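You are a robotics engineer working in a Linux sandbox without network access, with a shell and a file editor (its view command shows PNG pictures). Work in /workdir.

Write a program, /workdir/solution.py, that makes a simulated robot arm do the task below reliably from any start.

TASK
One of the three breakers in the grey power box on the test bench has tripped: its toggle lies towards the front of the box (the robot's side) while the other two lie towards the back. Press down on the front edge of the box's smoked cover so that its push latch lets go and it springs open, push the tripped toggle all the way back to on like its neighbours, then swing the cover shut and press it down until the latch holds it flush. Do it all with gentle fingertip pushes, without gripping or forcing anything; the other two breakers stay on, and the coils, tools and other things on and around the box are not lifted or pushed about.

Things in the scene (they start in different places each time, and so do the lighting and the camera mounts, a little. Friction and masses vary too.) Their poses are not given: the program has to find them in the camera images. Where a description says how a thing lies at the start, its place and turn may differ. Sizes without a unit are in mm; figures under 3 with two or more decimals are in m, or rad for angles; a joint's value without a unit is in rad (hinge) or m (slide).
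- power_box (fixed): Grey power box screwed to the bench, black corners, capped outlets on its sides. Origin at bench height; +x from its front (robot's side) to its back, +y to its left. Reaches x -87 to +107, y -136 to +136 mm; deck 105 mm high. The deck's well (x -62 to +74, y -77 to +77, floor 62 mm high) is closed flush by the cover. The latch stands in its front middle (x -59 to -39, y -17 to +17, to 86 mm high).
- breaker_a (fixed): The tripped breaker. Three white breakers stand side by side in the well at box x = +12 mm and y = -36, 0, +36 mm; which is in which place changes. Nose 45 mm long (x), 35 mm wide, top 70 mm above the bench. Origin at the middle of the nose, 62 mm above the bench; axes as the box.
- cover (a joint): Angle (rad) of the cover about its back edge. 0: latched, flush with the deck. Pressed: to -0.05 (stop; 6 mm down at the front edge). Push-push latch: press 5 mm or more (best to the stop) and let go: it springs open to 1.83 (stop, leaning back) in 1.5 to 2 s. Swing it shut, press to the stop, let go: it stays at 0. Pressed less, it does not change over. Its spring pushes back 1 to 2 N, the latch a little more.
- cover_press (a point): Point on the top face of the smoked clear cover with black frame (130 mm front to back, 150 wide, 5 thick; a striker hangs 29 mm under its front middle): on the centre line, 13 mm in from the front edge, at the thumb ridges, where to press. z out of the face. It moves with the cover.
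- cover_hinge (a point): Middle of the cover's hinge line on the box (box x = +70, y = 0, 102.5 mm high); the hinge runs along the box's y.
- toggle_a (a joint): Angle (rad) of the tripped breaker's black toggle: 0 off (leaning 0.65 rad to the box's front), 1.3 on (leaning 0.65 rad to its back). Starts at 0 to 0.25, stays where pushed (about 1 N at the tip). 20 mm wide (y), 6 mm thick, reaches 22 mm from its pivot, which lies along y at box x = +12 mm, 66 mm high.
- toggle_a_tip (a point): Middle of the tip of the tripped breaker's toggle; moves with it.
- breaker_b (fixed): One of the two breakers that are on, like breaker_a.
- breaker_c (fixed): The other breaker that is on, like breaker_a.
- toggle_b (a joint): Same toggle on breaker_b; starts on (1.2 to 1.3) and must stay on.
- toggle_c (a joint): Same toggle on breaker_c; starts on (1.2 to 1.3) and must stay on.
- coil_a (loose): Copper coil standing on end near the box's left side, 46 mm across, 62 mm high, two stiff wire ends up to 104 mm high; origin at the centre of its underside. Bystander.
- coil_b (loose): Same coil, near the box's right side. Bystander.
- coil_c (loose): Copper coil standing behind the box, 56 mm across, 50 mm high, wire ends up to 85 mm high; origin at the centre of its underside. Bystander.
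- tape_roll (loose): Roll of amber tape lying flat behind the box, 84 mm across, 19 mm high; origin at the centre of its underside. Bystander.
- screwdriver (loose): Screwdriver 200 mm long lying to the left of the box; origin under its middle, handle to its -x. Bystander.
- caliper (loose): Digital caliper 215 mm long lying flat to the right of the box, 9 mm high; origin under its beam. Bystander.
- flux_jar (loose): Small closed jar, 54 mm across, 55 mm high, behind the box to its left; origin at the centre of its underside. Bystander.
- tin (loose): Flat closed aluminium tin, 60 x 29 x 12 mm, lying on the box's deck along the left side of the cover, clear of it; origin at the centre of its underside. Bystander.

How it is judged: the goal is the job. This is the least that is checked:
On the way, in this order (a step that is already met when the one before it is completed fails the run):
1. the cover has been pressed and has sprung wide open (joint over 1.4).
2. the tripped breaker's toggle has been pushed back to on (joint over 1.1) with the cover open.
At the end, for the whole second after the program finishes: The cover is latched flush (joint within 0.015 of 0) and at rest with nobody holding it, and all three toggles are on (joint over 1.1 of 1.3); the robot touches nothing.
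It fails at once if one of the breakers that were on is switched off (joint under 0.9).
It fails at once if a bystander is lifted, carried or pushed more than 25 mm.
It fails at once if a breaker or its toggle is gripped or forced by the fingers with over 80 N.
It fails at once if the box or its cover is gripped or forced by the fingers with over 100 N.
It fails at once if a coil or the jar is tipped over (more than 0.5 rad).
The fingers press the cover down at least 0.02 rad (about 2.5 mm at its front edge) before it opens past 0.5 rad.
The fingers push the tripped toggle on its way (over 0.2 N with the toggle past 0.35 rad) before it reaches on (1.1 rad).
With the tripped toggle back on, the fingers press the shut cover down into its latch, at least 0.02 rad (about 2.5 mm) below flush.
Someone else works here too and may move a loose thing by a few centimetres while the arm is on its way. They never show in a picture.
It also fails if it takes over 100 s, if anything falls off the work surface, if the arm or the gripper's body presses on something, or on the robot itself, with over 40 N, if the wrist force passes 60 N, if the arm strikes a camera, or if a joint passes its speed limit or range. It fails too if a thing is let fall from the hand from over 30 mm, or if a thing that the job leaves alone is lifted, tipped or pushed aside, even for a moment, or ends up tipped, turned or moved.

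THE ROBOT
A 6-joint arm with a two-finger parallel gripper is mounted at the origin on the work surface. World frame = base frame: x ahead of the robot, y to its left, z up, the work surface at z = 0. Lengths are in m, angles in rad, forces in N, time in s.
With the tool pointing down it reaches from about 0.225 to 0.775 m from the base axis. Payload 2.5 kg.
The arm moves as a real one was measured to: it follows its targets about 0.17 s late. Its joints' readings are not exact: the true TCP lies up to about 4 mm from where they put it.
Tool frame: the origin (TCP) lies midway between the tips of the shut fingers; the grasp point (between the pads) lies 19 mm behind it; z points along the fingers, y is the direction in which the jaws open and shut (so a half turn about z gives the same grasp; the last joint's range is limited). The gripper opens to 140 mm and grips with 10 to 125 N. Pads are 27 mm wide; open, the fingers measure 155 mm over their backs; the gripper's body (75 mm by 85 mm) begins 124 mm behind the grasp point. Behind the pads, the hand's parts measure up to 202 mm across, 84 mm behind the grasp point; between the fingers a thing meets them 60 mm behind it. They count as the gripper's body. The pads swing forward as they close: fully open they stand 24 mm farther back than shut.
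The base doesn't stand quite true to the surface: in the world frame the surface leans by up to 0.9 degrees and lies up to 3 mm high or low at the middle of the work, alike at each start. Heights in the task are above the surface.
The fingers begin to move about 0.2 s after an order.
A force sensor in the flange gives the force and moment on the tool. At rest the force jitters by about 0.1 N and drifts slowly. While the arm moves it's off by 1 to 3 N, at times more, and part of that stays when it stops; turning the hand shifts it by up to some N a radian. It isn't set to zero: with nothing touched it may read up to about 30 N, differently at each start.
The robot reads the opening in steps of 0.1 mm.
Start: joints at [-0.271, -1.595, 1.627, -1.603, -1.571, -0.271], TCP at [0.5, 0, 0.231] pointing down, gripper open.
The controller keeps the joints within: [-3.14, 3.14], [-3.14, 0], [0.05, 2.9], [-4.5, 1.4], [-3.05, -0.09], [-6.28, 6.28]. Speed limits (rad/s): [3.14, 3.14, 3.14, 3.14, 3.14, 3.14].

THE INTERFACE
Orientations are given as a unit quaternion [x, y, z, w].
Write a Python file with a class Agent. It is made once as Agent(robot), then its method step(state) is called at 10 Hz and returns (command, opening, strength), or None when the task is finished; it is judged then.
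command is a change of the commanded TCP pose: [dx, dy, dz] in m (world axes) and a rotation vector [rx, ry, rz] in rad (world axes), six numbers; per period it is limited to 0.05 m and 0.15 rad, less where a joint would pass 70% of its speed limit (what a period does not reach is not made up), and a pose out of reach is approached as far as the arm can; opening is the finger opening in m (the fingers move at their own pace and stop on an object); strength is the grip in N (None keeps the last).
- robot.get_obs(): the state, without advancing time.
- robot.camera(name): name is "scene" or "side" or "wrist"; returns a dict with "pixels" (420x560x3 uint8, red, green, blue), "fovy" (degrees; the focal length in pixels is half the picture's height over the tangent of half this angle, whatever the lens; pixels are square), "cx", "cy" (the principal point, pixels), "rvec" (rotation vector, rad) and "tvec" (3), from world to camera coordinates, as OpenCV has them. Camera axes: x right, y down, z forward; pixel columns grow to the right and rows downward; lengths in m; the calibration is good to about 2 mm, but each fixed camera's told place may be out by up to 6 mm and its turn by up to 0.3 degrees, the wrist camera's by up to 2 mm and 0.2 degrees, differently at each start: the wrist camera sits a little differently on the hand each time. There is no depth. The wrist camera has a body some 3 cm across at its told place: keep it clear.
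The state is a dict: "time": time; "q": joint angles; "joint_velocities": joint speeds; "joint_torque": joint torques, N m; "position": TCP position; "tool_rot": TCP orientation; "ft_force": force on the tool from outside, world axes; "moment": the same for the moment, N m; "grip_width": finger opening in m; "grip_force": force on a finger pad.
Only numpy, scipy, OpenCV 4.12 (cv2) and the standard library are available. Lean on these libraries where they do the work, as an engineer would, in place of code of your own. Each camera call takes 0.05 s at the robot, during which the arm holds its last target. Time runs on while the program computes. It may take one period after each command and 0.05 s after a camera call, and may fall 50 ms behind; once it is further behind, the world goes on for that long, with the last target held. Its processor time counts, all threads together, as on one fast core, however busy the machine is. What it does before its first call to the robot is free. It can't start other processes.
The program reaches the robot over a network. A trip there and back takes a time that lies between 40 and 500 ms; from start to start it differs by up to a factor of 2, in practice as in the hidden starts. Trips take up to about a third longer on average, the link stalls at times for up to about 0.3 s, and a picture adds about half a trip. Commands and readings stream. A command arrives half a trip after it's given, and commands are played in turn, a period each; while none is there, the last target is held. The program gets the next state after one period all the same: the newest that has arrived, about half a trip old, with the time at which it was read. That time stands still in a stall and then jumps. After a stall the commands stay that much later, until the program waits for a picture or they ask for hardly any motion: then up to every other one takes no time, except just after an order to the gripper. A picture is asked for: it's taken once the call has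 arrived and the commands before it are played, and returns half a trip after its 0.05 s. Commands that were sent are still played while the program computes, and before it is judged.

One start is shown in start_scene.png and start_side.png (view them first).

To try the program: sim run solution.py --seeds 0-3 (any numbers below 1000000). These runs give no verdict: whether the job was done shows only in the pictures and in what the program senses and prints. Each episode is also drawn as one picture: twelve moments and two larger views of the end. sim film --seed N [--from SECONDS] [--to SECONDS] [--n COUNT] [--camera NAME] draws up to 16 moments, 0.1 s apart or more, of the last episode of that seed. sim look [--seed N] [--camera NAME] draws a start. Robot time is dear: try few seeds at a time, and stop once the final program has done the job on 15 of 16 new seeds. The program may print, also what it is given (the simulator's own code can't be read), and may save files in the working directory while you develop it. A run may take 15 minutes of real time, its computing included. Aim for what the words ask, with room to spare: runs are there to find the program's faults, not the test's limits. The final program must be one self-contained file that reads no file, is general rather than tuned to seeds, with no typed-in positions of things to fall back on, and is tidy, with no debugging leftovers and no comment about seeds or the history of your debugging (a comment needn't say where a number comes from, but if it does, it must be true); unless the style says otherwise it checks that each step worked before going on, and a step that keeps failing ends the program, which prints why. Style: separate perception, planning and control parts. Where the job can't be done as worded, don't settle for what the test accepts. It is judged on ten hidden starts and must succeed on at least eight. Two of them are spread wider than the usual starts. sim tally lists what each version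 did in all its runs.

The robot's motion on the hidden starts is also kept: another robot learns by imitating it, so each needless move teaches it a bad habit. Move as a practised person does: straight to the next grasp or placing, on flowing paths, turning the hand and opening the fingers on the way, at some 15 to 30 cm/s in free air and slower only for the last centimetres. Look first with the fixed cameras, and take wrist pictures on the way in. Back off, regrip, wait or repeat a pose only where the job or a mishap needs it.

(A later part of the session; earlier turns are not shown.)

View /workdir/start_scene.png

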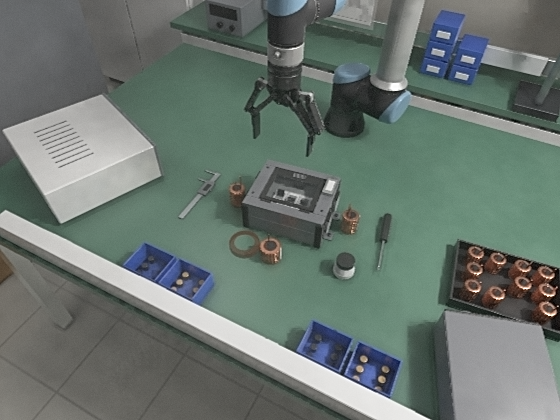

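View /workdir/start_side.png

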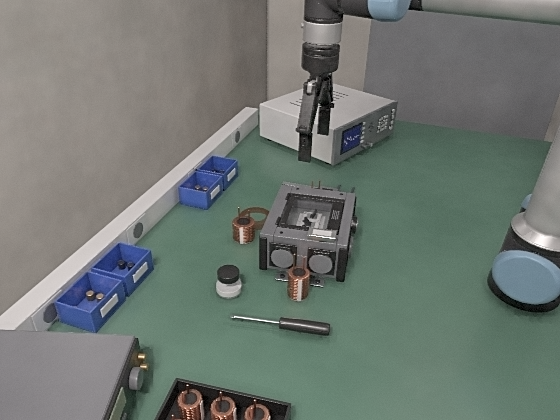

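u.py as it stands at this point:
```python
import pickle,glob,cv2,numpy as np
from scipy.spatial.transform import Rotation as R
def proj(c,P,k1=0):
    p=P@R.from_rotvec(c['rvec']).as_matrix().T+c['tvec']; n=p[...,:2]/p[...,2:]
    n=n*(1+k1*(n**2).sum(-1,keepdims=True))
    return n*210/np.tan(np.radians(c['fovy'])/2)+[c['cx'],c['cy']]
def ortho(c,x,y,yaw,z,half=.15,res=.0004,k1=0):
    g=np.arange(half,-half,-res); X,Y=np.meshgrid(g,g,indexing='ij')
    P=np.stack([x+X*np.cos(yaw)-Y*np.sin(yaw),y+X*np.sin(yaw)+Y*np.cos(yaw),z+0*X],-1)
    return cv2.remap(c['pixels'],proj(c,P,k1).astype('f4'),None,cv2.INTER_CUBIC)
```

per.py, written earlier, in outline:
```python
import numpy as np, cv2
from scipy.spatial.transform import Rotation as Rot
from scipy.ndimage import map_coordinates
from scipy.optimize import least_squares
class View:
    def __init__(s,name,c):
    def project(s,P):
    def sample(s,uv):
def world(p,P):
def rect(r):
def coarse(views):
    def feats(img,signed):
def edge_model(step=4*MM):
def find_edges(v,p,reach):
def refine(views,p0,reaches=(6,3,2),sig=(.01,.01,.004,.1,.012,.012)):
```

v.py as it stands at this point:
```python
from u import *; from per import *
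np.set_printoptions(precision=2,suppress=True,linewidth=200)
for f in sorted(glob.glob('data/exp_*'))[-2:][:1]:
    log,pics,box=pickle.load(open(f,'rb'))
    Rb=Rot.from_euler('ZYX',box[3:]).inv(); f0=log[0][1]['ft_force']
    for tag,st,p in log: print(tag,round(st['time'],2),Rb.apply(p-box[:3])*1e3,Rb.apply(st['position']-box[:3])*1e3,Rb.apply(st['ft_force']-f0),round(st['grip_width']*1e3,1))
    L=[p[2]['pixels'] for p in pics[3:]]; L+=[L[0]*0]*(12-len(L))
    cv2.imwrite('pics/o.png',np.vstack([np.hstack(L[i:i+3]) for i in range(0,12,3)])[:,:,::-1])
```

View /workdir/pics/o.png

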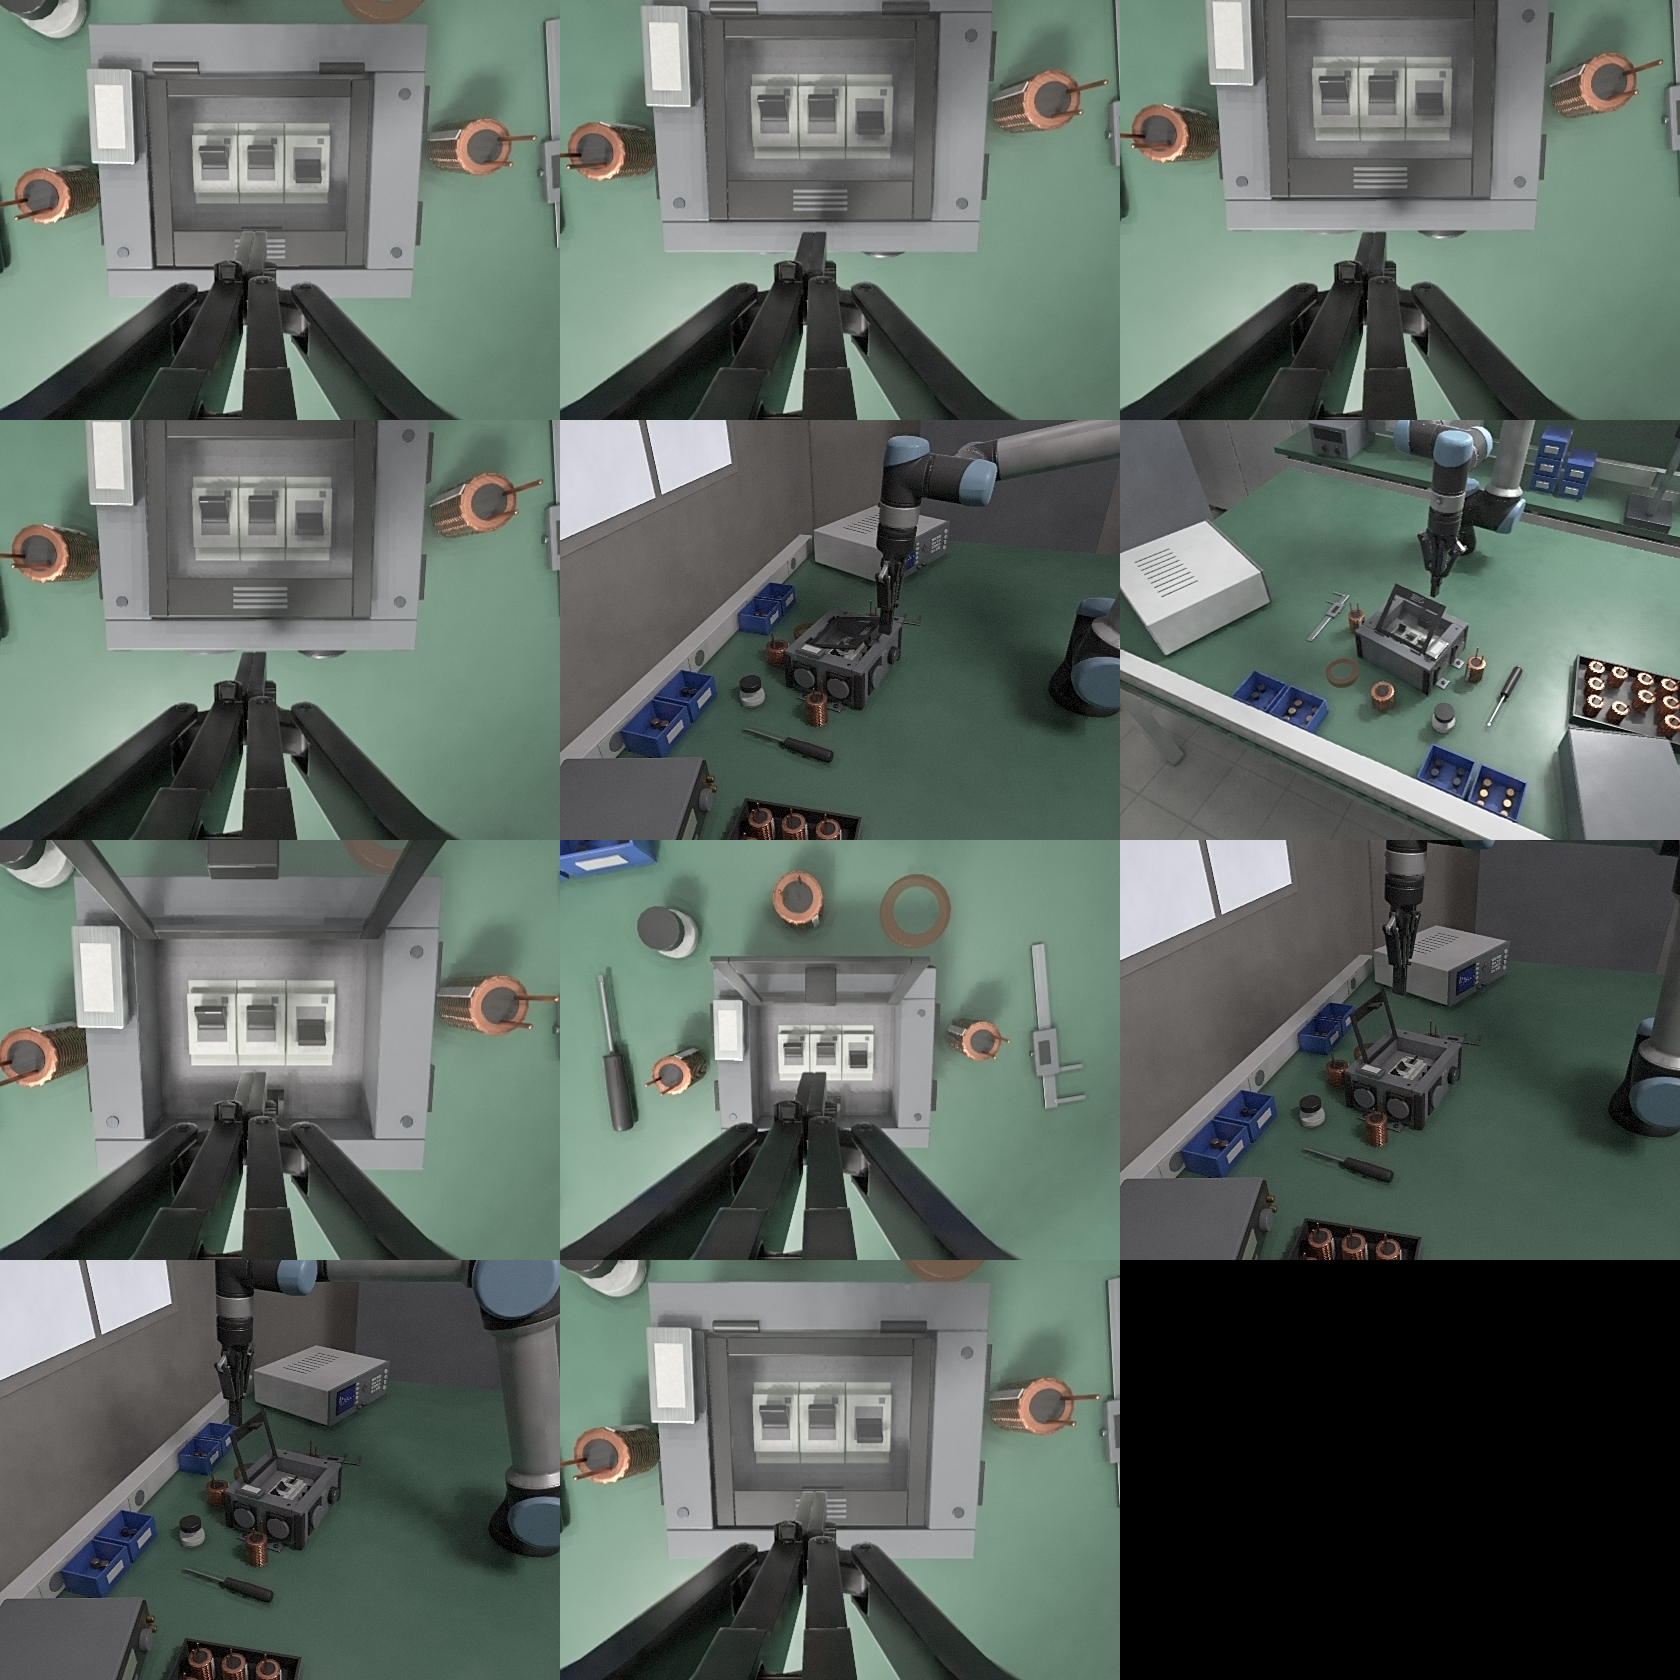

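```bash
cd /workdir; sim film --seed 1 --from 11 --to 17 --n 16 --camera side
cat > v.py <<'E'
from u import *; from per import *
np.set_printoptions(precision=2,suppress=True,linewidth=200)
for f in sorted(glob.glob('data/exp_*'))[-2:]:
    log,pics,box=pickle.load(open(f,'rb'))
    Rb=Rot.from_euler('ZYX',box[3:]).inv(); f0=log[0][1]['ft_force']
    print(box, [(p[1],round(p[3]['time'],2)) for p in pics])
    for tag,st,p in [l for l in log if l[0]=='press'][20::2]: print(tag,round(st['time'],2),Rb.apply(p-box[:3])*1e3,Rb.apply(st['position']-box[:3])*1e3,Rb.apply(st['ft_force']-f0),round(st['grip_width']*1e3,1))
L=[]
for f in sorted(glob.glob('data/exp_*'))[-2:]:
    log,pics,box=pickle.load(open(f,'rb'))
    for k in (3,6):
        c=pics[k][2]; st=pics[k][3]; v=View('wrist',c)
        im=cv2.resize(c['pixels'][210:300,200:310],None,fx=8,fy=8,interpolation=cv2.INTER_CUBIC)
        im=(255*(im/255)**.6).astype('u1')
        P=np.array([[x,y,z] for x in(-13.5,13.5) for y in (-7.5,7.5) for z in (0,-20)])*MM
        for q in (v.project(Rot.from_quat(st['tool_rot']).apply(P)+st['position'])-[200,210]+.5)*8: cv2.circle(im,tuple(int(a) for a in q),3,(255,0,0),-1)
        L.append(im)
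cv2.imwrite('pics/o.png',np.vstack([np.hstack(L[:2]),np.hstack(L[2:])])[:,:,::-1])
E
python3 v.py; ls pics
```

View /workdir/pics/o.png

```text
picture: /workdir/pics/part_0_1.png
[ 0.53  0.07  0.   -0.18  0.   -0.01] [('scene', 0.32), ('side', 0.76), ('wrist', 1.2), ('wrist', 4.26), ('wrist', 12.72), ('wrist', 13.47), ('wrist', 14.22), ('side', 14.97), ('scene', 15.41), ('wrist', 17.26), ('wrist', 19.23), ('side', 19.66), ('side', 22.12), ('wrist', 34.6)]
press 6.96 [-36.    0.  106.8] [-36.    -0.   108.56] [-0.66  0.8   0.91] 0.0
press 7.16 [-36.   0. 106.] [-36.    -0.   107.76] [-0.41  0.24  0.25] 0.0
press 7.36 [-36.    0.  105.2] [-36.    -0.   106.96] [-0.88 -0.4   1.16] 0.0
press 7.56 [-36.    0.  104.4] [-36.    -0.   106.17] [-0.81 -0.3   0.88] 0.0
press 7.75 [-36.    0.  103.6] [-36.   -0.  105.4] [-0.4  -0.58  1.31] 0.0
press 7.96 [-36.    0.  102.8] [-36.    -0.   104.56] [-0.25 -0.46  0.69] 0.0
press 8.16 [-36.   0. 102.] [-36.    -0.   103.76] [0.08 0.34 1.04] 0.0
press 8.37 [-36.    0.  101.2] [-35.99  -0.01 102.93] [-0.77 -0.43  1.56] 0.0
press 8.55 [-36.    0.  100.4] [-35.99  -0.   102.2 ] [-0.7   0.13  1.87] 0.0
press 8.77 [-36.    0.   99.6] [-35.99  -0.   101.37] [-0.72 -0.23  1.96] 0.0
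press 8.97 [-36.    0.   98.8] [-35.99   0.   100.57] [-1.23 -0.14  1.87] 0.0
press 9.15 [-36.   0.  98.] [-35.99   0.    99.83] [-0.73 -0.17  1.96] 0.0
press 9.37 [-36.    0.   97.2] [-35.99   0.    99.  ] [-1.26 -0.19  2.81] 0.0
press 9.57 [-36.    0.   96.4] [-35.98   0.    98.22] [-1.18 -0.31  2.77] 0.0
press 9.77 [-36.    0.   95.6] [-35.97   0.    97.42] [-1.17  0.02  3.19] 0.0
press 9.97 [-36.    0.   94.8] [-35.96  -0.    96.63] [-1.71 -0.35  2.31] 0.0
press 10.17 [-36.   0.  94.] [-35.93   0.    95.84] [-1.3  -0.21  3.54] 0.0
press 10.36 [-36.    0.   93.2] [-35.9    0.01  95.19] [-2.34 -0.35  5.46] 0.0
press 10.56 [-36.    0.   92.4] [-35.85   0.01  94.54] [-3.34 -0.35  8.11] 0.0
press 10.75 [-36.   0.  92.] [-35.81   0.03  93.92] [-4.31 -0.3  10.96] 0.0
press 10.97 [-36.   0.  92.] [-35.78   0.03  93.19] [-5.65 -0.49 13.67] 0.0
press 11.17 [-36.   0.  92.] [-35.75   0.03  92.84] [-6.06 -0.9  15.24] 0.0
press 11.36 [-36.   0.  92.] [-35.75   0.03  92.81] [-6.61 -0.67 15.73] 0.0
[ 0.47 -0.11  0.   -0.63 -0.   -0.01] [('scene', 0.35), ('side', 0.83), ('wrist', 1.32), ('wrist', 4.43), ('wrist', 12.95), ('wrist', 13.72), ('wrist', 14.53), ('side', 15.32), ('scene', 15.78), ('wrist', 17.71), ('wrist', 19.72), ('side', 20.2), ('side', 22.71), ('wrist', 35.23)]
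press 7.14 [-36.    0.  106.8] [-36.    -0.   108.66] [2.57 0.59 0.5 ] 0.0
press 7.33 [-36.   0. 106.] [-36.    -0.   107.89] [ 2.67  0.59 -0.31] 0.0
press 7.53 [-36.    0.  105.2] [-36.    0.  107.1] [ 3.15  0.88 -0.11] 0.0
press 7.74 [-36.    0.  104.4] [-36.    -0.   106.26] [ 3.1   1.18 -0.1 ] 0.0
press 7.92 [-36.    0.  103.6] [-36.     0.   105.52] [3.23 1.26 0.1 ] 0.0
press 8.13 [-36.    0.  102.8] [-36.   -0.  104.7] [ 3.53  1.14 -0.38] 0.0
press 8.32 [-36.   0. 102.] [-35.99  -0.   103.93] [3.52 0.14 0.52] 0.0
press 8.52 [-36.    0.  101.2] [-36.    -0.   103.16] [3.   0.47 0.2 ] 0.0
press 8.72 [-36.    0.  100.4] [-36.    -0.   102.33] [3.3  0.7  0.35] 0.0
press 8.93 [-36.    0.   99.6] [-35.99   0.01 101.53] [2.29 0.19 0.95] 0.0
press 9.14 [-36.    0.   98.8] [-35.99   0.   100.69] [2.43 0.32 1.35] 0.0
press 9.34 [-36.   0.  98.] [-36.     0.    99.89] [2.77 0.48 1.21] 0.0
press 9.53 [-36.    0.   97.2] [-35.99   0.    99.14] [2.88 0.19 1.39] 0.0
press 9.74 [-36.    0.   96.4] [-35.99   0.    98.34] [ 2.02 -0.49  1.92] -0.0
press 9.94 [-36.    0.   95.6] [-35.98   0.    97.6 ] [ 2.68 -0.05  2.11] -0.0
press 10.14 [-36.    0.   94.8] [-35.97   0.    96.81] [2.22 0.08 2.36] -0.0
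press 10.34 [-36.   0.  94.] [-35.96   0.01  96.02] [ 2.9  -0.11  2.12] -0.0
press 10.54 [-36.    0.   93.2] [-35.92   0.01  95.3 ] [1.75 0.17 4.54] 0.0
press 10.74 [-36.    0.   92.4] [-35.88   0.02  94.63] [ 0.65 -0.28  7.57] 0.0
press 10.94 [-36.   0.  92.] [-35.83   0.03  93.96] [-0.84 -0.35 10.3 ] 0.0
press 11.14 [-36.   0.  92.] [-35.8    0.05  93.27] [-2.51 -1.19 12.77] 0.0
press 11.33 [-36.   0.  92.] [-35.77   0.05  92.79] [-3.79 -1.2  14.63] 0.0
press 11.54 [-36.   0.  92.] [-35.76   0.06  92.71] [-4.05 -1.17 14.9 ] 0.0
film_8_0.png
film_8_1.png
look_1.png
look_2.png
o.png
part_0_1.png
s.png
t.png
w.png
```

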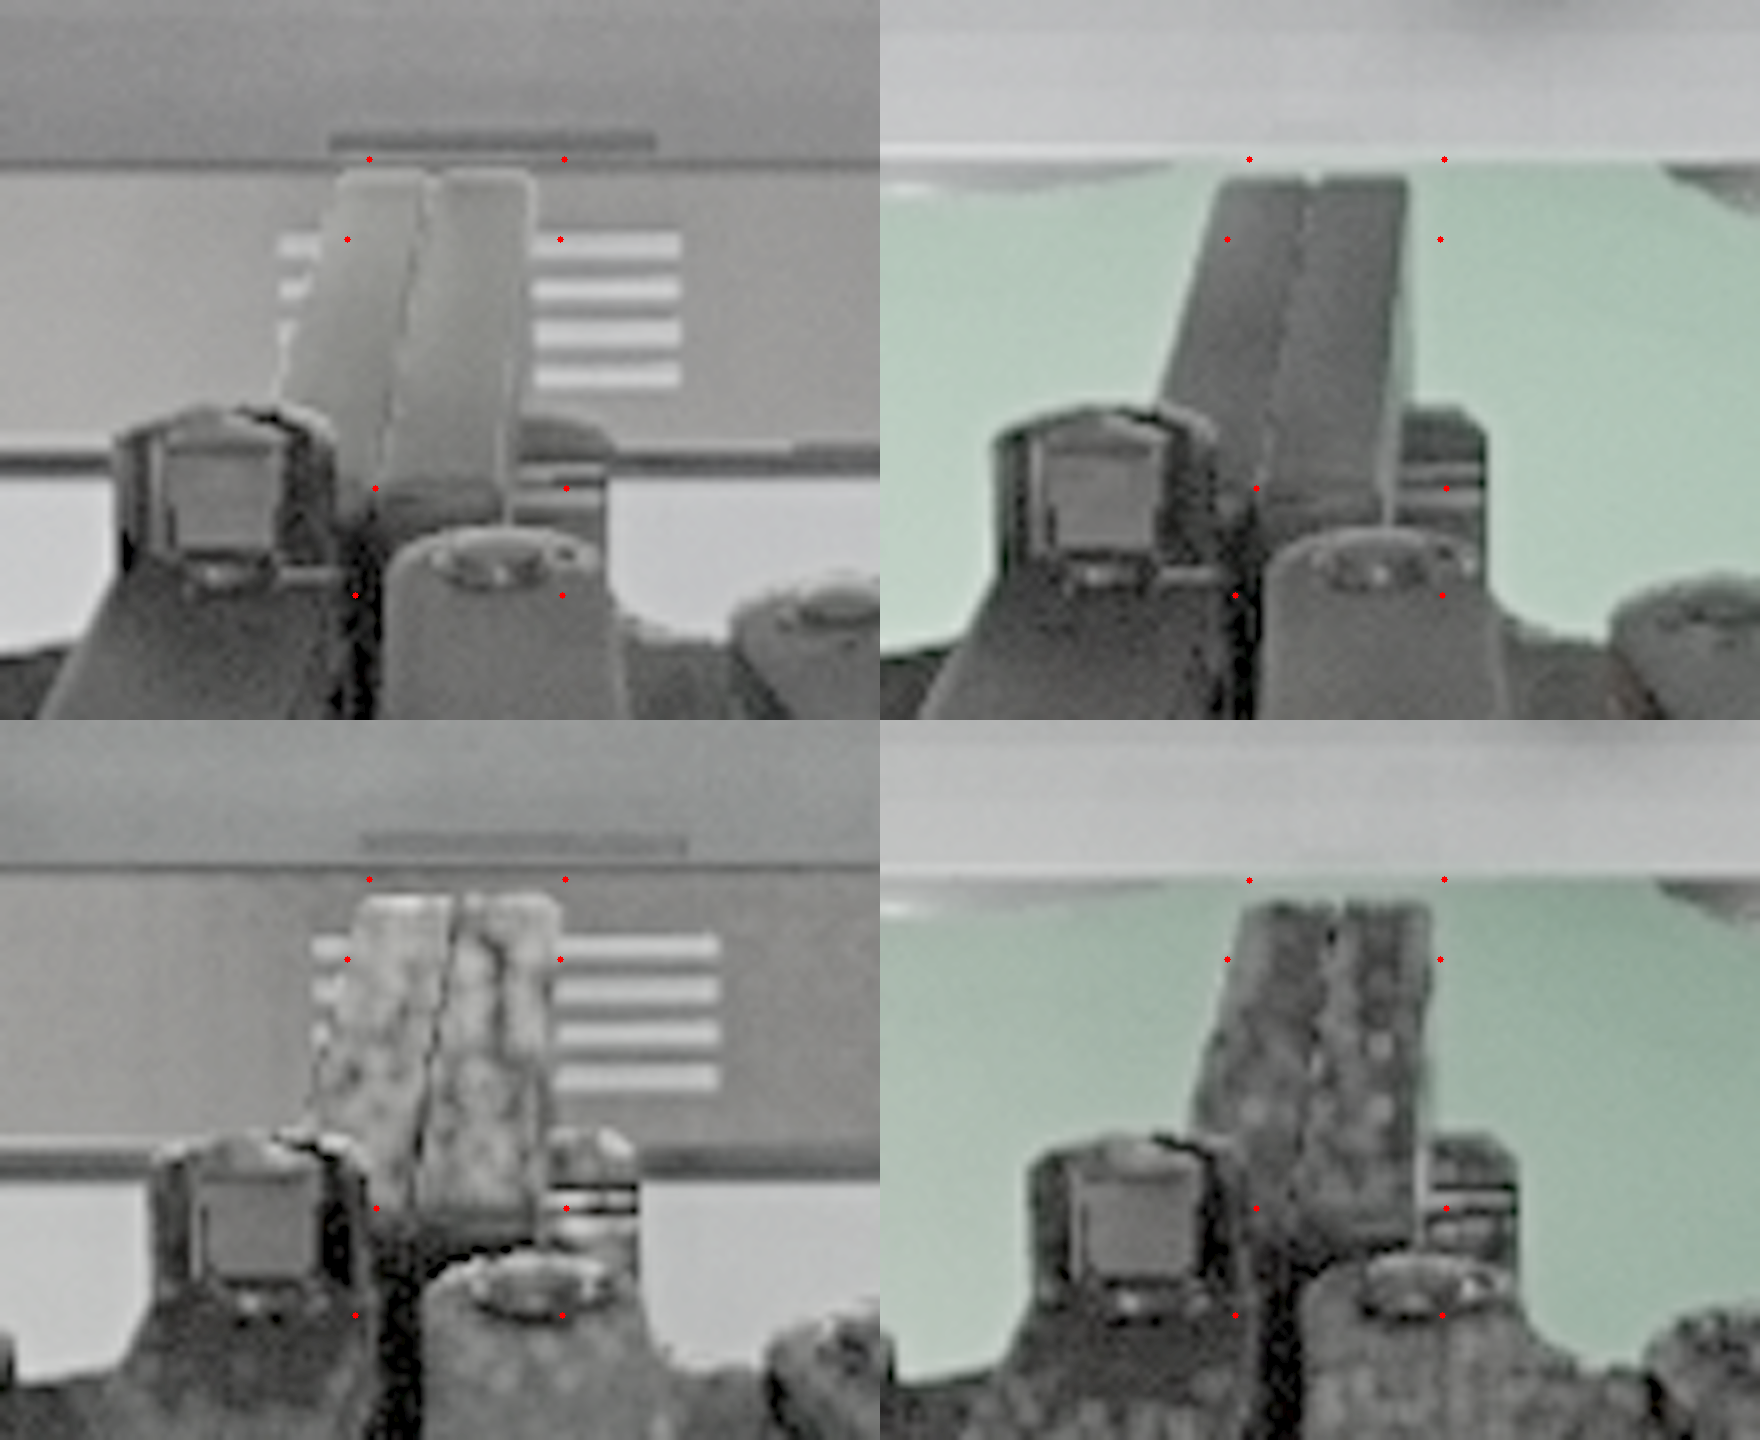

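View /workdir/pics/part_0_1.png

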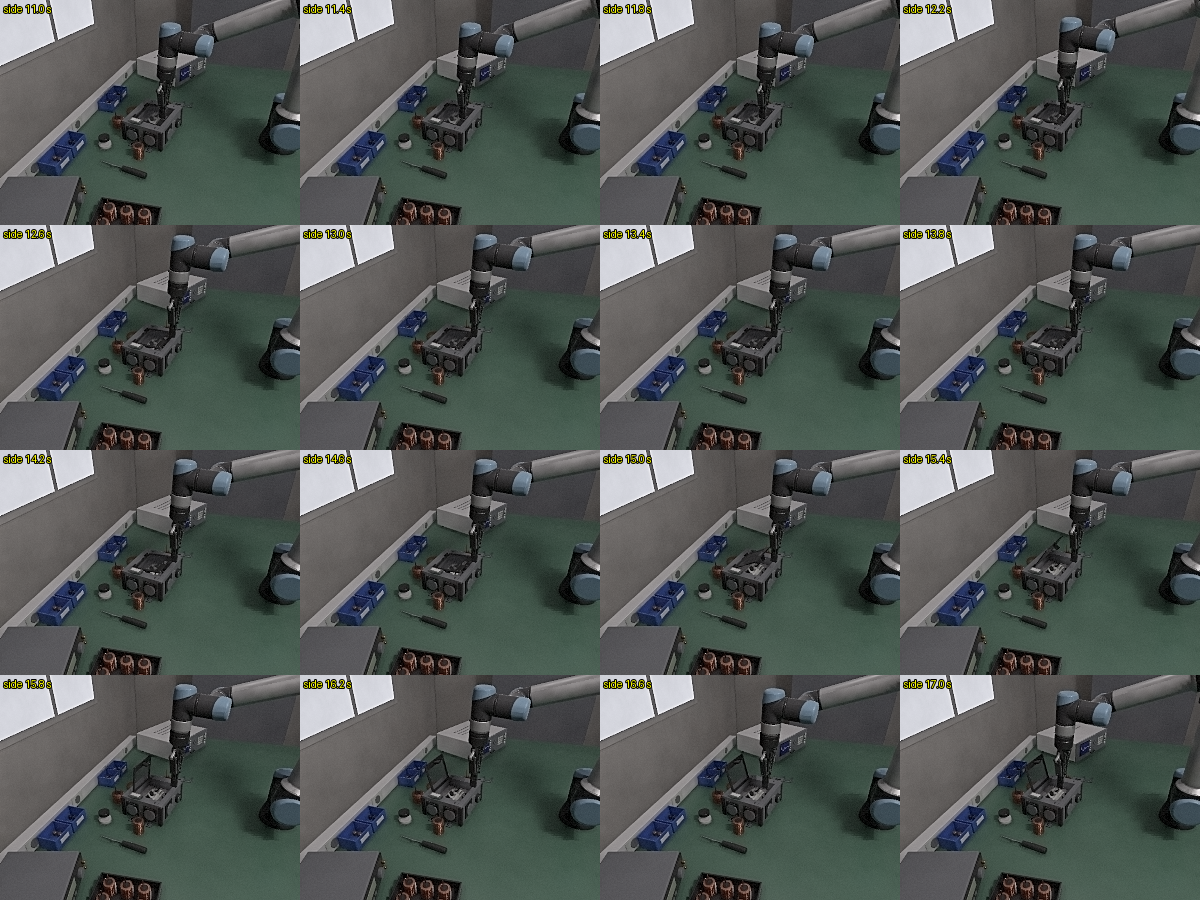

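```bash
cd /workdir; cat > v.py <<'E'
from u import *; from per import *
np.set_printoptions(precision=2,suppress=True,linewidth=200)
def cov(r,y,h,a): return np.stack([70-r*np.cos(a)+h*np.sin(a),y+0*r,102.5+r*np.sin(a)+h*np.cos(a)],-1)*MM
for j,f in enumerate(sorted(glob.glob('data/exp_*'))[-2:]):
    log,pics,box=pickle.load(open(f,'rb'))
    L=[]
    for k in (3,4,5,6,9,10):
        c=pics[k][2]; v=View('wrist',c)
        print(k,refine([v],box,(3,2))[0]*1e3, refine([v],box,(3,2))[1])
        im=cv2.resize(c['pixels'][0:330,90:430],None,fx=2,fy=2,interpolation=cv2.INTER_CUBIC)
        for a in ((0,.1,.2) if k<9 else (1.83,)):
            P=cov(np.array([130,130,106,106,0,0,50,50]),np.array([75,-75]*4),2.5,a)
            for q in (v.project(world(box,P))-[90,0]+.5)*2: cv2.circle(im,tuple(int(a) for a in q),2,(255,0,0),-1)
        L.append(im)
    cv2.imwrite('pics/o%d.png'%j,np.vstack([np.hstack(L[:3]),np.hstack(L[3:])])[:,:,::-1])
E
python3 v.py
```

View /workdir/pics/o0.png

View /workdir/pics/o1.png

```text
3 [ 526.94   74.92    1.46 -175.71    3.92  -12.62] 0.6689655172413793
4 [ 524.69   75.93    0.65 -178.4    18.8     0.24] 0.6862068965517242
5 [ 525.32   75.93    0.81 -178.64   10.31    2.27] 0.6206896551724138
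6 [ 525.25   76.04    0.78 -178.6    11.2     4.13] 0.6310344827586207
9 [ 527.31   74.7     0.95 -176.63    1.97  -13.91] 0.5517241379310345
10 [ 527.7    75.51    3.49 -177.48    3.92  -13.71] 0.506896551724138
3 [ 467.41 -106.64    3.61 -631.11   -4.34   -9.31] 0.7137931034482758
4 [ 466.86 -106.05    3.46 -631.19   -4.31   -4.46] 0.6275862068965518
5 [ 466.99 -105.99    3.69 -631.35   -6.58   -2.38] 0.593103448275862
6 [ 467.1  -105.87    3.68 -631.78   -6.66   -0.14] 0.593103448275862
9 [ 467.86 -107.04    3.32 -632.22   -7.04   -9.05] 0.5206896551724138
10 [ 468.54 -105.78    5.84 -632.17   -3.47   -5.92] 0.46206896551724136
```

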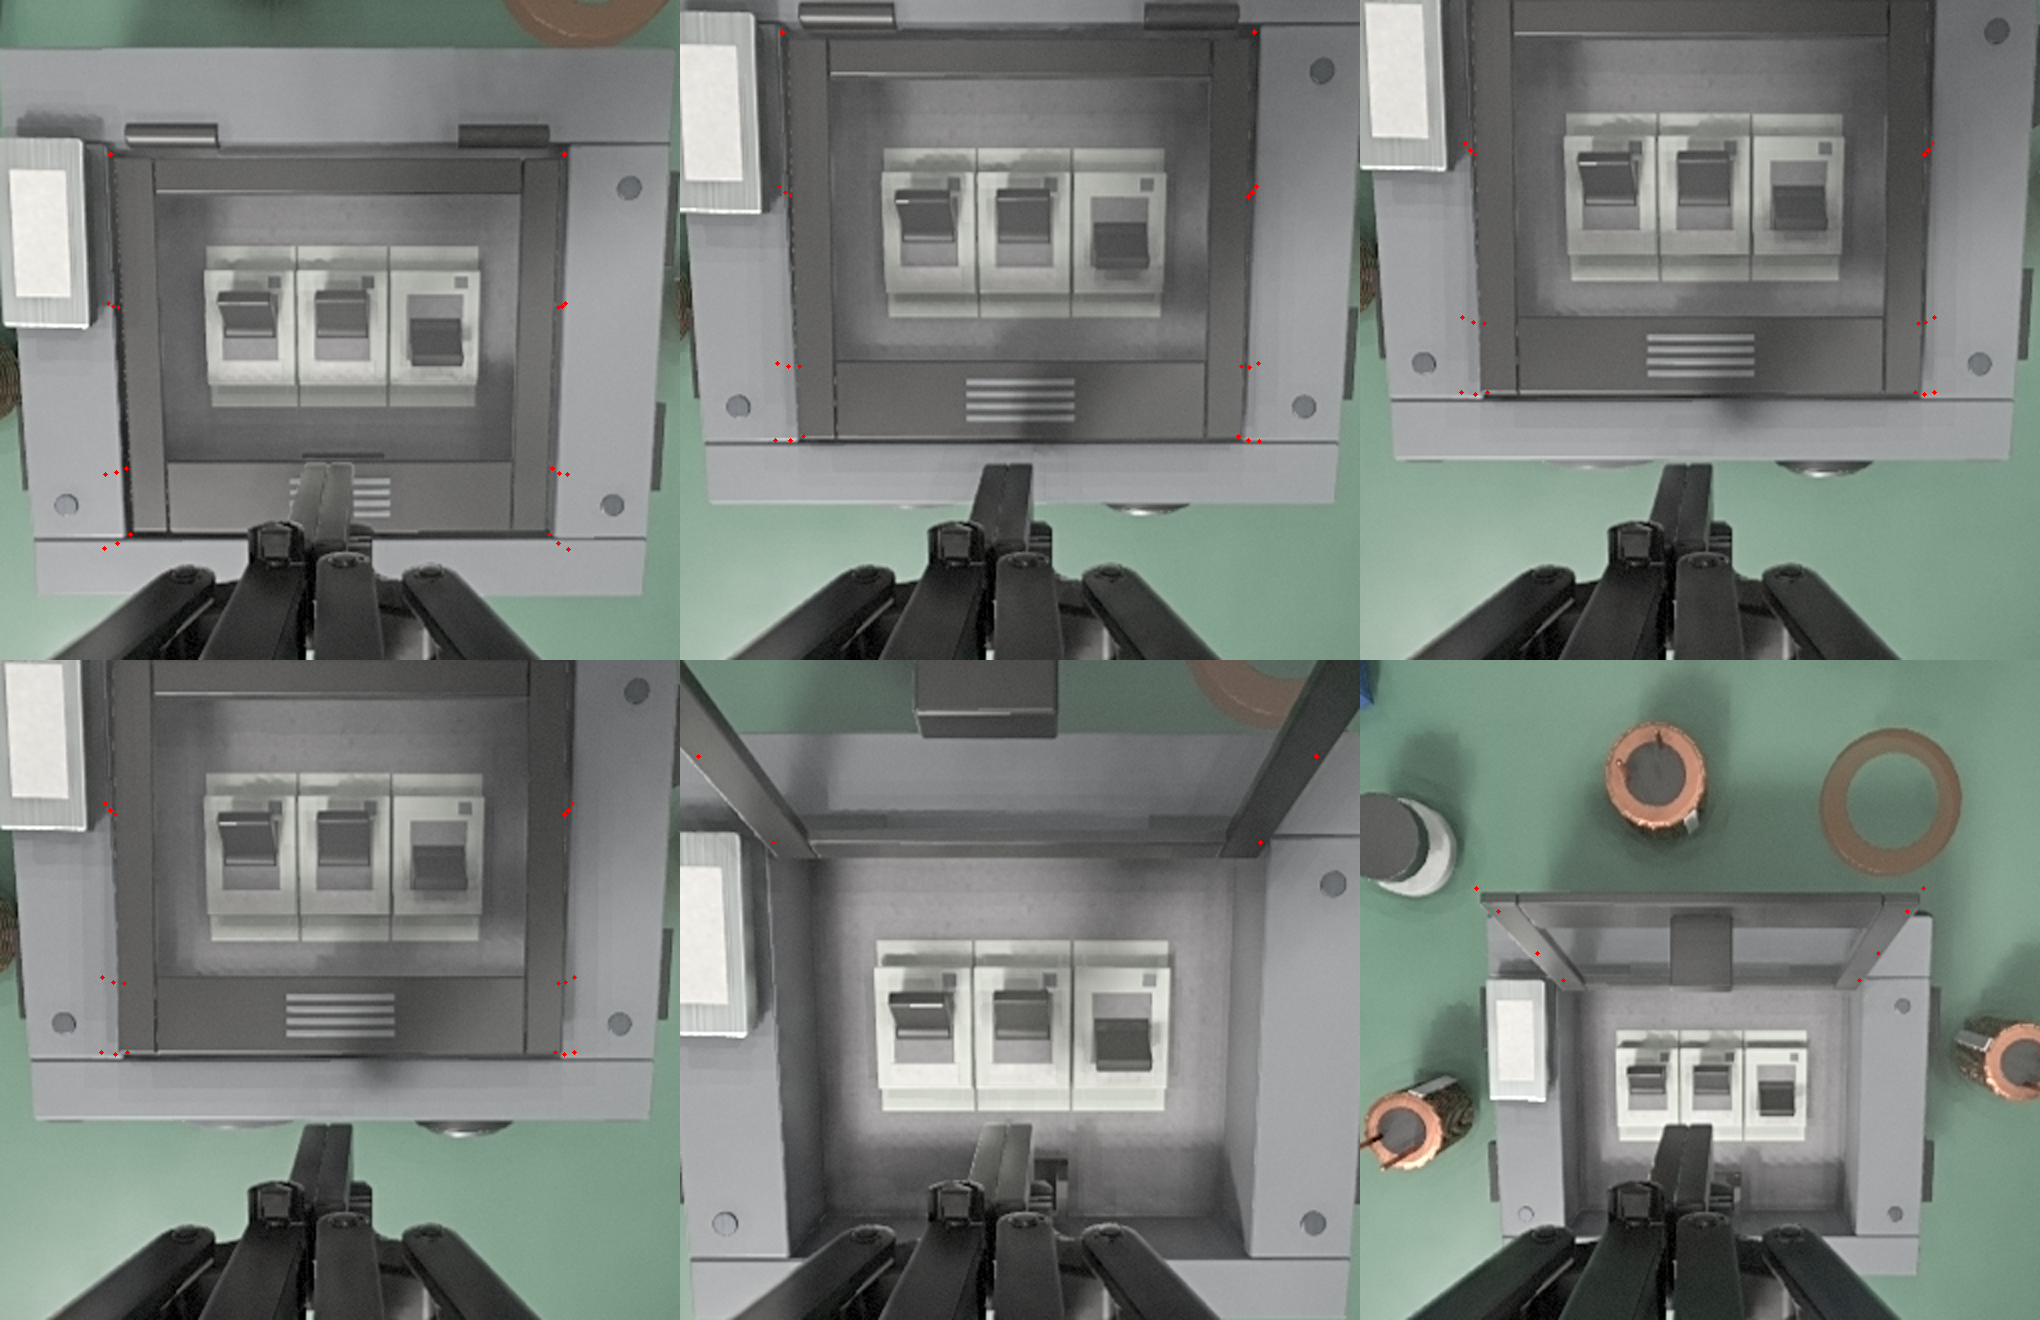

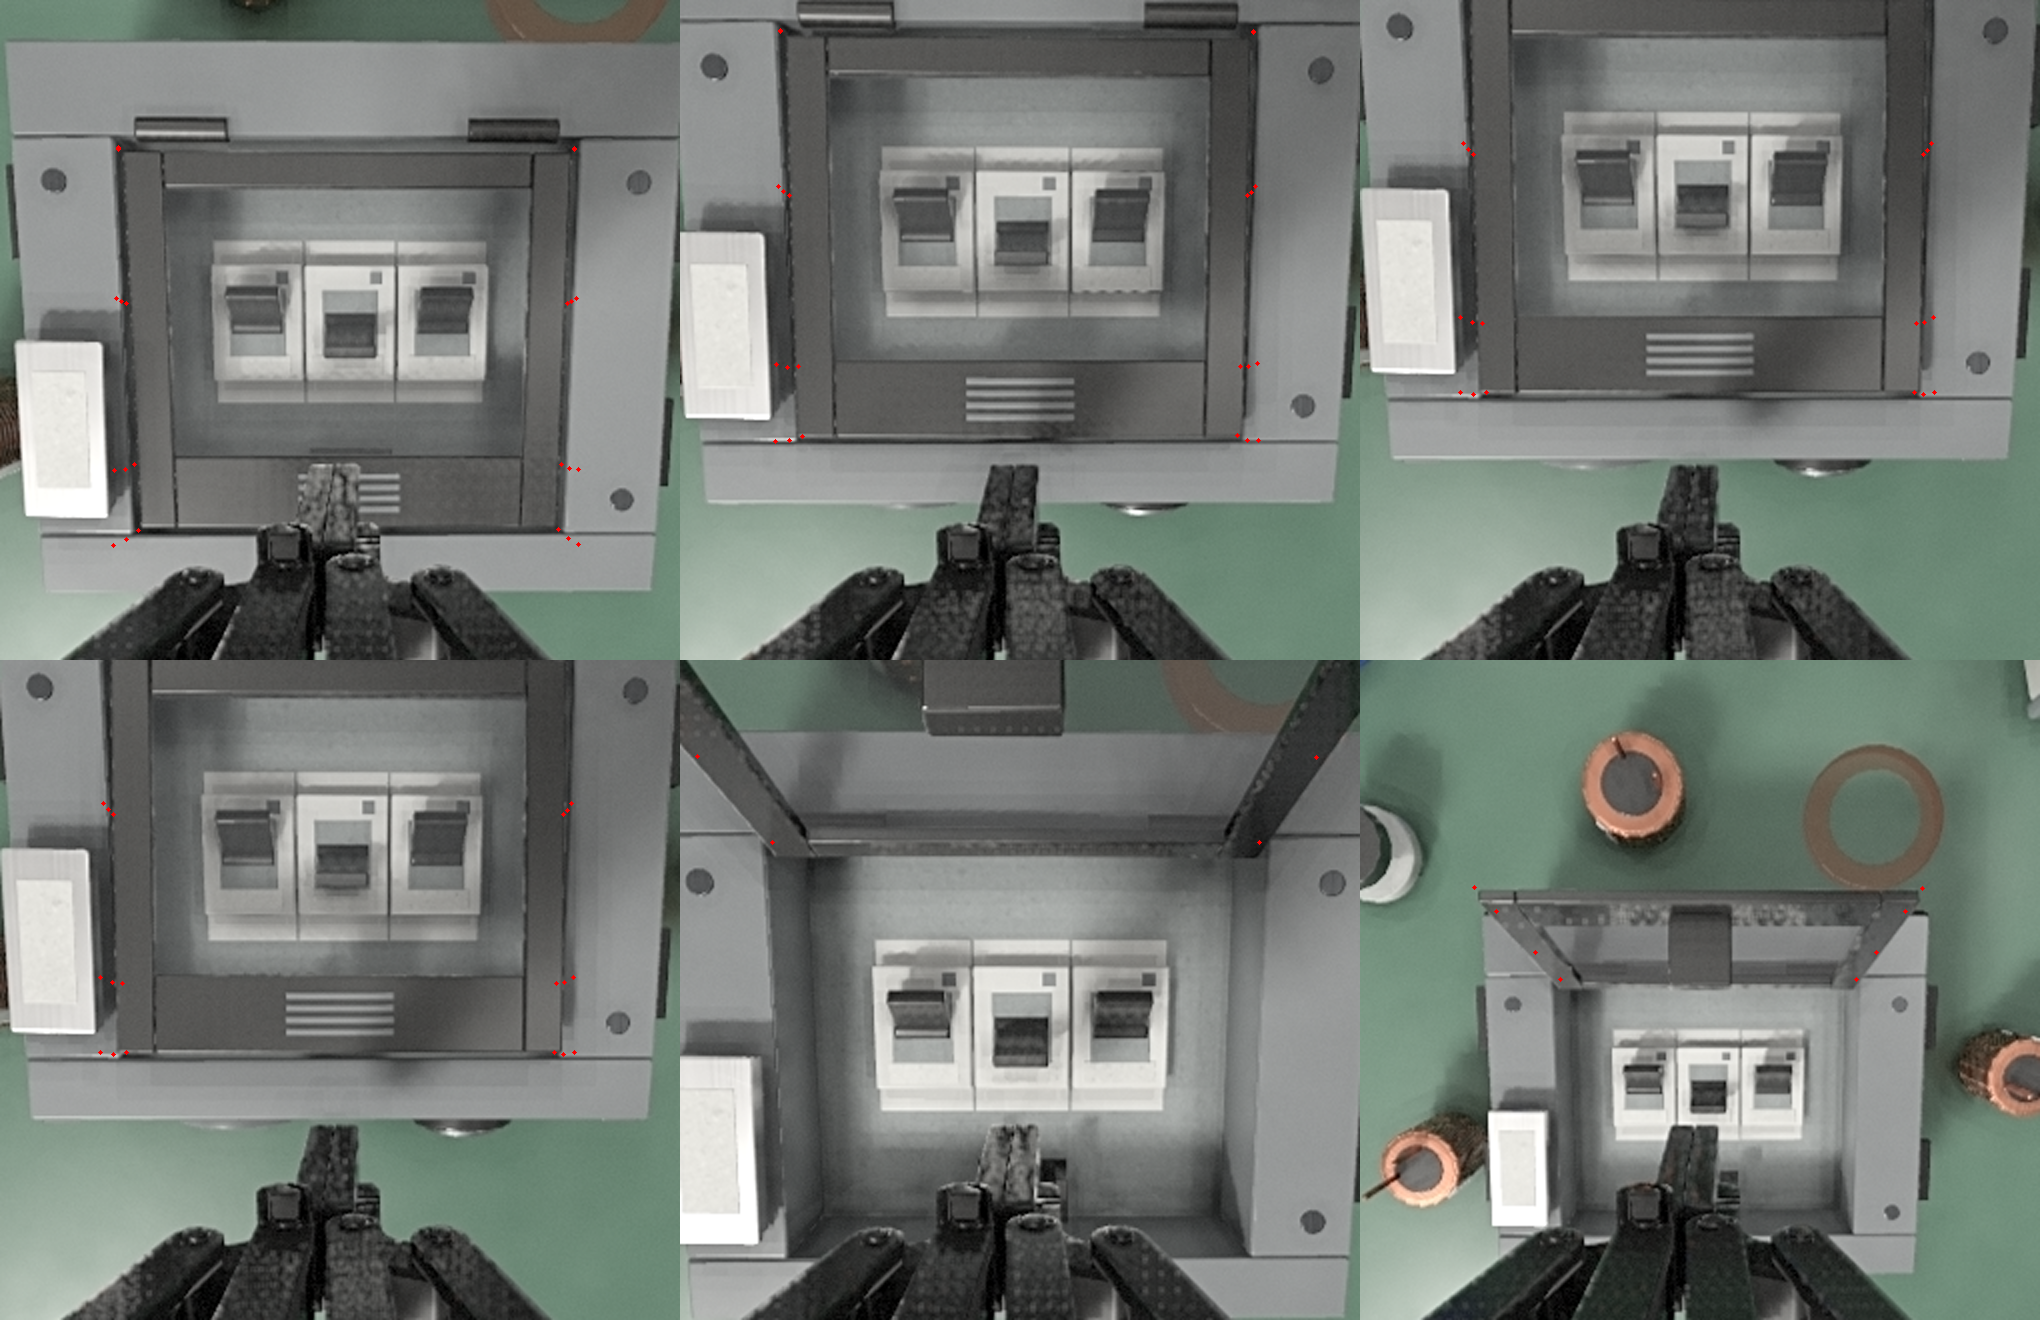

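```bash
cd /workdir; cat > cal.py <<'E'
from u import *; from per import *
np.set_printoptions(precision=3,suppress=True,linewidth=200)
D=[];B=[]
for j,f in enumerate(sorted(glob.glob('data/exp_*'))[-2:]):
    log,pics,box=pickle.load(open(f,'rb')); B.append(np.r_[box,np.zeros(3)])
    for k in (2,3,9,10,13):
        v=View('wrist',pics[k][2]); q,s,E=refine([v],box,(4,3,2)); ok,uv,n=E[0]
        ok&=abs(((v.project(world(q,EP))-uv)*n).sum(1))<.8
        D.append((j,v,v.f,v.t.copy(),(ok,uv,n)))
for free in ([0,0,0],[1,0,0],[0,1,0],[1,1,0],[1,1,1]):
  def res(x):
    out=[]
    for j,v,f,t,(ok,uv,n) in D:
        b=x[11+9*j:20+9*j]
        v.k1=x[0]*free[0]; v.f=f*(1+x[1]*free[1]); v.t=t+b[6:]; P=EP+EN*x[3:11][EK][:,None]*MM*free[2]
        out.append(((v.project(world(b[:6],P))-uv)*n).sum(1)[ok])
    return np.concatenate(out+[x[3:11]*.5,x[:3]*.01,x[17:20]*300,x[26:29]*300])
  o=least_squares(res,np.r_[np.zeros(11),np.concatenate(B)],loss='cauchy',f_scale=.3,x_scale='jac')
  print(free,o.cost,o.x[:11],'\n',o.x[11:].reshape(-1,9)*1e3,np.median(abs(o.fun)))
E
python3 cal.py
```

```text
[0, 0, 0] 86.51247761446464 [0. 0. 0. 0. 0. 0. 0. 0. 0. 0. 0.] 
 [[ 530.097   74.027    1.116 -176.073    4.176  -12.395   -0.423    3.231    0.192]
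 [ 464.236 -106.218    4.24  -631.868   -3.747  -16.515   -1.128   -2.848   -0.001]] 0.32087031730775234
[1, 0, 0] 85.45348442882995 [ 0.012 -0.    -0.    -0.    -0.     0.     0.    -0.    -0.    -0.     0.   ] 
 [[ 528.78    73.774    0.684 -176.149    6.677  -11.616   -0.867    2.322    0.274]
 [ 463.668 -105.815    3.682 -631.807   -0.203  -15.54    -1.149   -3.105   -0.   ]] 0.30852588982079604
[0, 1, 0] 70.23841212258735 [ 0.     0.022 -0.     0.     0.    -0.     0.    -0.     0.    -0.     0.   ] 
 [[ 531.672   71.429   -4.795 -175.793   -1.285  -14.07    -2.524    5.628    0.162]
 [ 463.261 -106.195   -1.293 -631.026   -8.817  -12.726   -1.817   -3.312   -0.007]] 0.251648672129965
[1, 1, 0] 69.21537327731308 [-0.008  0.023  0.     0.    -0.     0.     0.    -0.     0.     0.     0.   ] 
 [[ 532.206   73.457   -0.133 -175.793   -3.27   -13.619   -0.558    4.85     4.827]
 [ 463.476 -106.391   -1.372 -631.01   -11.151  -12.881   -1.866   -3.25    -0.009]] 0.23692325849184714
[1, 1, 1] 64.34463267974236 [-0.009  0.016  0.     0.437  1.571  1.809  0.306 -0.045 -0.     1.068  0.077] 
 [[ 526.178   71.956   -4.589 -176.048   -1.771  -12.      -2.553    0.479    0.203]
 [ 463.831 -107.803   -2.304 -631.119  -11.601  -12.491   -2.219   -1.648   -0.041]] 0.21618747769642394
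```

```bash
cd /workdir; cat > cal.py <<'E'
from u import *; from per import *
np.set_printoptions(precision=3,suppress=True,linewidth=200)
D=[];B=[]
for j,f in enumerate(sorted(glob.glob('data/exp_*'))[-2:]):
    log,pics,box=pickle.load(open(f,'rb')); B.append(np.r_[box,np.zeros(6)])
    for k in (2,3,9,10,13):
        v=View('wrist',pics[k][2]); q,s,E=refine([v],box,(4,3,2)); ok,uv,n=E[0]
        r=((v.project(world(q,EP))-uv)*n).sum(1)
        ok&=abs(r)<.8
        st=pics[k][3]; Rt=Rot.from_quat(st['tool_rot'])
        print(j,k,q*1e3,[round(np.median(r[ok&(EK==e)]),2) for e in (0,1,2,3,4,6,7)],Rt.inv().apply(-v.R.T@v.t-st['position'])*1e3)
        D.append((j,v,v.f,v.t.copy(),v.R.copy(),(ok,uv,n)))
for free in ([0,0,0],[1,0,0],[0,1,0],[1,1,0],[1,0,1],[1,1,1]):
  def res(x):
    out=[]
    for j,v,f,t,R0,(ok,uv,n) in D:
        b=x[11+12*j:23+12*j]; dR=Rot.from_rotvec(b[9:]).as_matrix()
        v.k1=x[0]*free[0]; v.f=f*(1+x[1]*free[1]); v.R=dR@R0; v.t=dR@t+b[6:9]; P=EP+EN*x[3:11][EK][:,None]*MM*free[2]
        out.append(((v.project(world(b[:6],P))-uv)*n).sum(1)[ok])
    return np.concatenate(out+[x[3:11]*.5,x[:3]*.01,x[17:23]*300,x[29:35]*300])
  o=least_squares(res,np.r_[np.zeros(11),np.concatenate(B)],loss='soft_l1',f_scale=.3,x_scale='jac')
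  print(free,o.cost,o.x[:11],'\n',o.x[11:].reshape(-1,12)*1e3,np.median(abs(o.fun)))
E
python3 cal.py
```

```text
0 2 [ 527.409   74.268    3.526 -175.245    3.68   -11.407] [np.float64(-0.08), np.float64(-0.01), np.float64(-0.18), np.float64(-0.08), np.float64(0.41), np.float64(0.31), np.float64(0.01)] [  79.128   11.016 -224.006]
0 3 [ 526.964   74.92     1.437 -175.716    3.622  -12.452] [np.float64(0.15), np.float64(-0.13), np.float64(-0.03), np.float64(-0.11), np.float64(0.1), np.float64(0.42), np.float64(-0.19)] [  79.135   11.022 -224.021]
0 9 [ 527.321   74.686    0.942 -176.677    1.825  -13.966] [np.float64(-0.08), np.float64(0.03), np.float64(-0.28), np.float64(-0.1), np.float64(0.11), np.float64(0.43), np.float64(0.06)] [  78.875   11.023 -224.098]
0 10 [ 527.77    75.464    3.507 -177.305    3.238  -14.133] [np.float64(0.03), np.float64(-0.32), np.float64(-0.13), np.float64(-0.3), np.float64(0.01), np.float64(0.22), np.float64(0.11)] [  79.024   11.015 -223.737]
0 13 [ 527.089   74.802    1.137 -175.736    2.264  -13.675] [np.float64(0.03), np.float64(-0.09), np.float64(-0.24), np.float64(-0.03), np.float64(0.15), np.float64(0.35), np.float64(-0.07)] [  79.127   11.015 -223.982]
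1 2 [ 467.465 -104.421    5.27  -630.842   -2.239  -16.145] [np.float64(-0.24), np.float64(0.04), np.float64(-0.23), np.float64(-0.06), np.float64(0.03), np.float64(-0.31), np.float64(0.22)] [  79.128   11.016 -224.004]
1 3 [ 467.432 -106.673    3.611 -631.035   -4.759   -9.414] [np.float64(0.01), np.float64(-0.12), np.float64(0.07), np.float64(-0.15), np.float64(0.16), np.float64(0.22), np.float64(-0.1)] [  79.132   10.995 -224.016]
1 9 [ 467.848 -107.021    3.324 -632.22    -6.795   -8.859] [np.float64(-0.11), np.float64(0.08), np.float64(-0.04), np.float64(-0.0), np.float64(-0.01), np.float64(-0.45), np.float64(0.45)] [  78.874   11.024 -224.098]
1 10 [ 468.501 -105.606    5.897 -631.932   -2.667   -4.53 ] [np.float64(-0.02), np.float64(-0.11), np.float64(-0.04), np.float64(-0.06), np.float64(0.09), np.float64(0.17), np.float64(0.19)] [  79.033   11.011 -223.762]
1 13 [ 467.465 -107.042    3.42  -630.566   -7.86   -12.902] [np.float64(-0.02), np.float64(0.0), np.float64(-0.12), np.float64(-0.14), np.float64(0.12), np.float64(0.35), np.float64(-0.13)] [  79.131   11.015 -223.982]
[0, 0, 0] 110.31759150556151 [0. 0. 0. 0. 0. 0. 0. 0. 0. 0. 0.] 
 [[ 535.89    78.946   -0.288 -182.226   -0.766  -19.614    8.605    6.702   -0.31    -3.584   -8.054   -8.143]
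 [ 466.947 -103.07     4.006 -618.894  -15.225  -13.405    3.488   -6.252   -0.284  -10.269   -2.853   11.973]] 0.2746173614648719
[1, 0, 0] 110.2947380423729 [ 0.001 -0.     0.     0.    -0.    -0.    -0.     0.     0.    -0.    -0.   ] 
 [[ 535.818   78.851   -0.328 -182.006   -0.634  -19.591    8.478    6.657   -0.31    -3.648   -7.995   -7.91 ]
 [ 466.899 -103.07     3.959 -618.948  -14.914  -13.377    3.469   -6.227   -0.284  -10.173   -2.877   11.92 ]] 0.27446803943810305
[0, 1, 0] 77.53677605746734 [ 0.     0.018 -0.     0.     0.     0.    -0.     0.     0.    -0.    -0.   ] 
 [[ 533.959   71.455   -4.339 -174.316   -2.661  -18.487   -0.128    7.3      0.17    -1.255   -5.423    0.457]
 [ 465.299 -105.397   -0.832 -623.622  -10.908  -15.465    1.727   -3.322   -0.29    -3.301   -5.456    6.833]] 0.2207347219071927
[1, 1, 0] 77.31771967281051 [-0.002  0.018 -0.    -0.     0.     0.    -0.     0.    -0.    -0.     0.   ] 
 [[ 534.021   71.518   -4.284 -174.568   -3.026  -18.37    -0.038    7.356    0.131   -1.06    -5.529    0.181]
 [ 465.399 -105.42    -0.742 -623.459  -11.636  -15.552    1.726   -3.334   -0.289   -3.375   -5.345    6.986]] 0.21936516837903622
[1, 0, 1] 64.0166852247624 [-0.005  0.     0.     2.287  2.995  1.913  0.588  1.548  0.     0.953  0.123] 
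 [[ 524.997   74.789   -3.686 -175.562    0.299  -17.761    1.445   -1.035   -0.493   -1.175   -6.463   -0.886]
 [ 467.241 -106.887   -1.276 -624.752  -12.262  -16.841    1.659   -0.868   -0.21    -5.66    -6.366    5.448]] 0.1777468156905216
[1, 1, 1] 62.9191781173832 [-0.006  0.006  0.     1.47   2.196  1.647  0.497  0.888  0.     0.832  0.138] 
 [[ 527.159   73.396   -3.855 -174.903   -0.895  -17.361    0.635    1.031   -0.132   -1.01    -6.124   -0.118]
 [ 466.647 -106.888   -1.409 -624.82   -12.752  -16.634    1.598   -1.381   -0.243   -4.851   -6.293    5.401]] 0.17998386764345625
```

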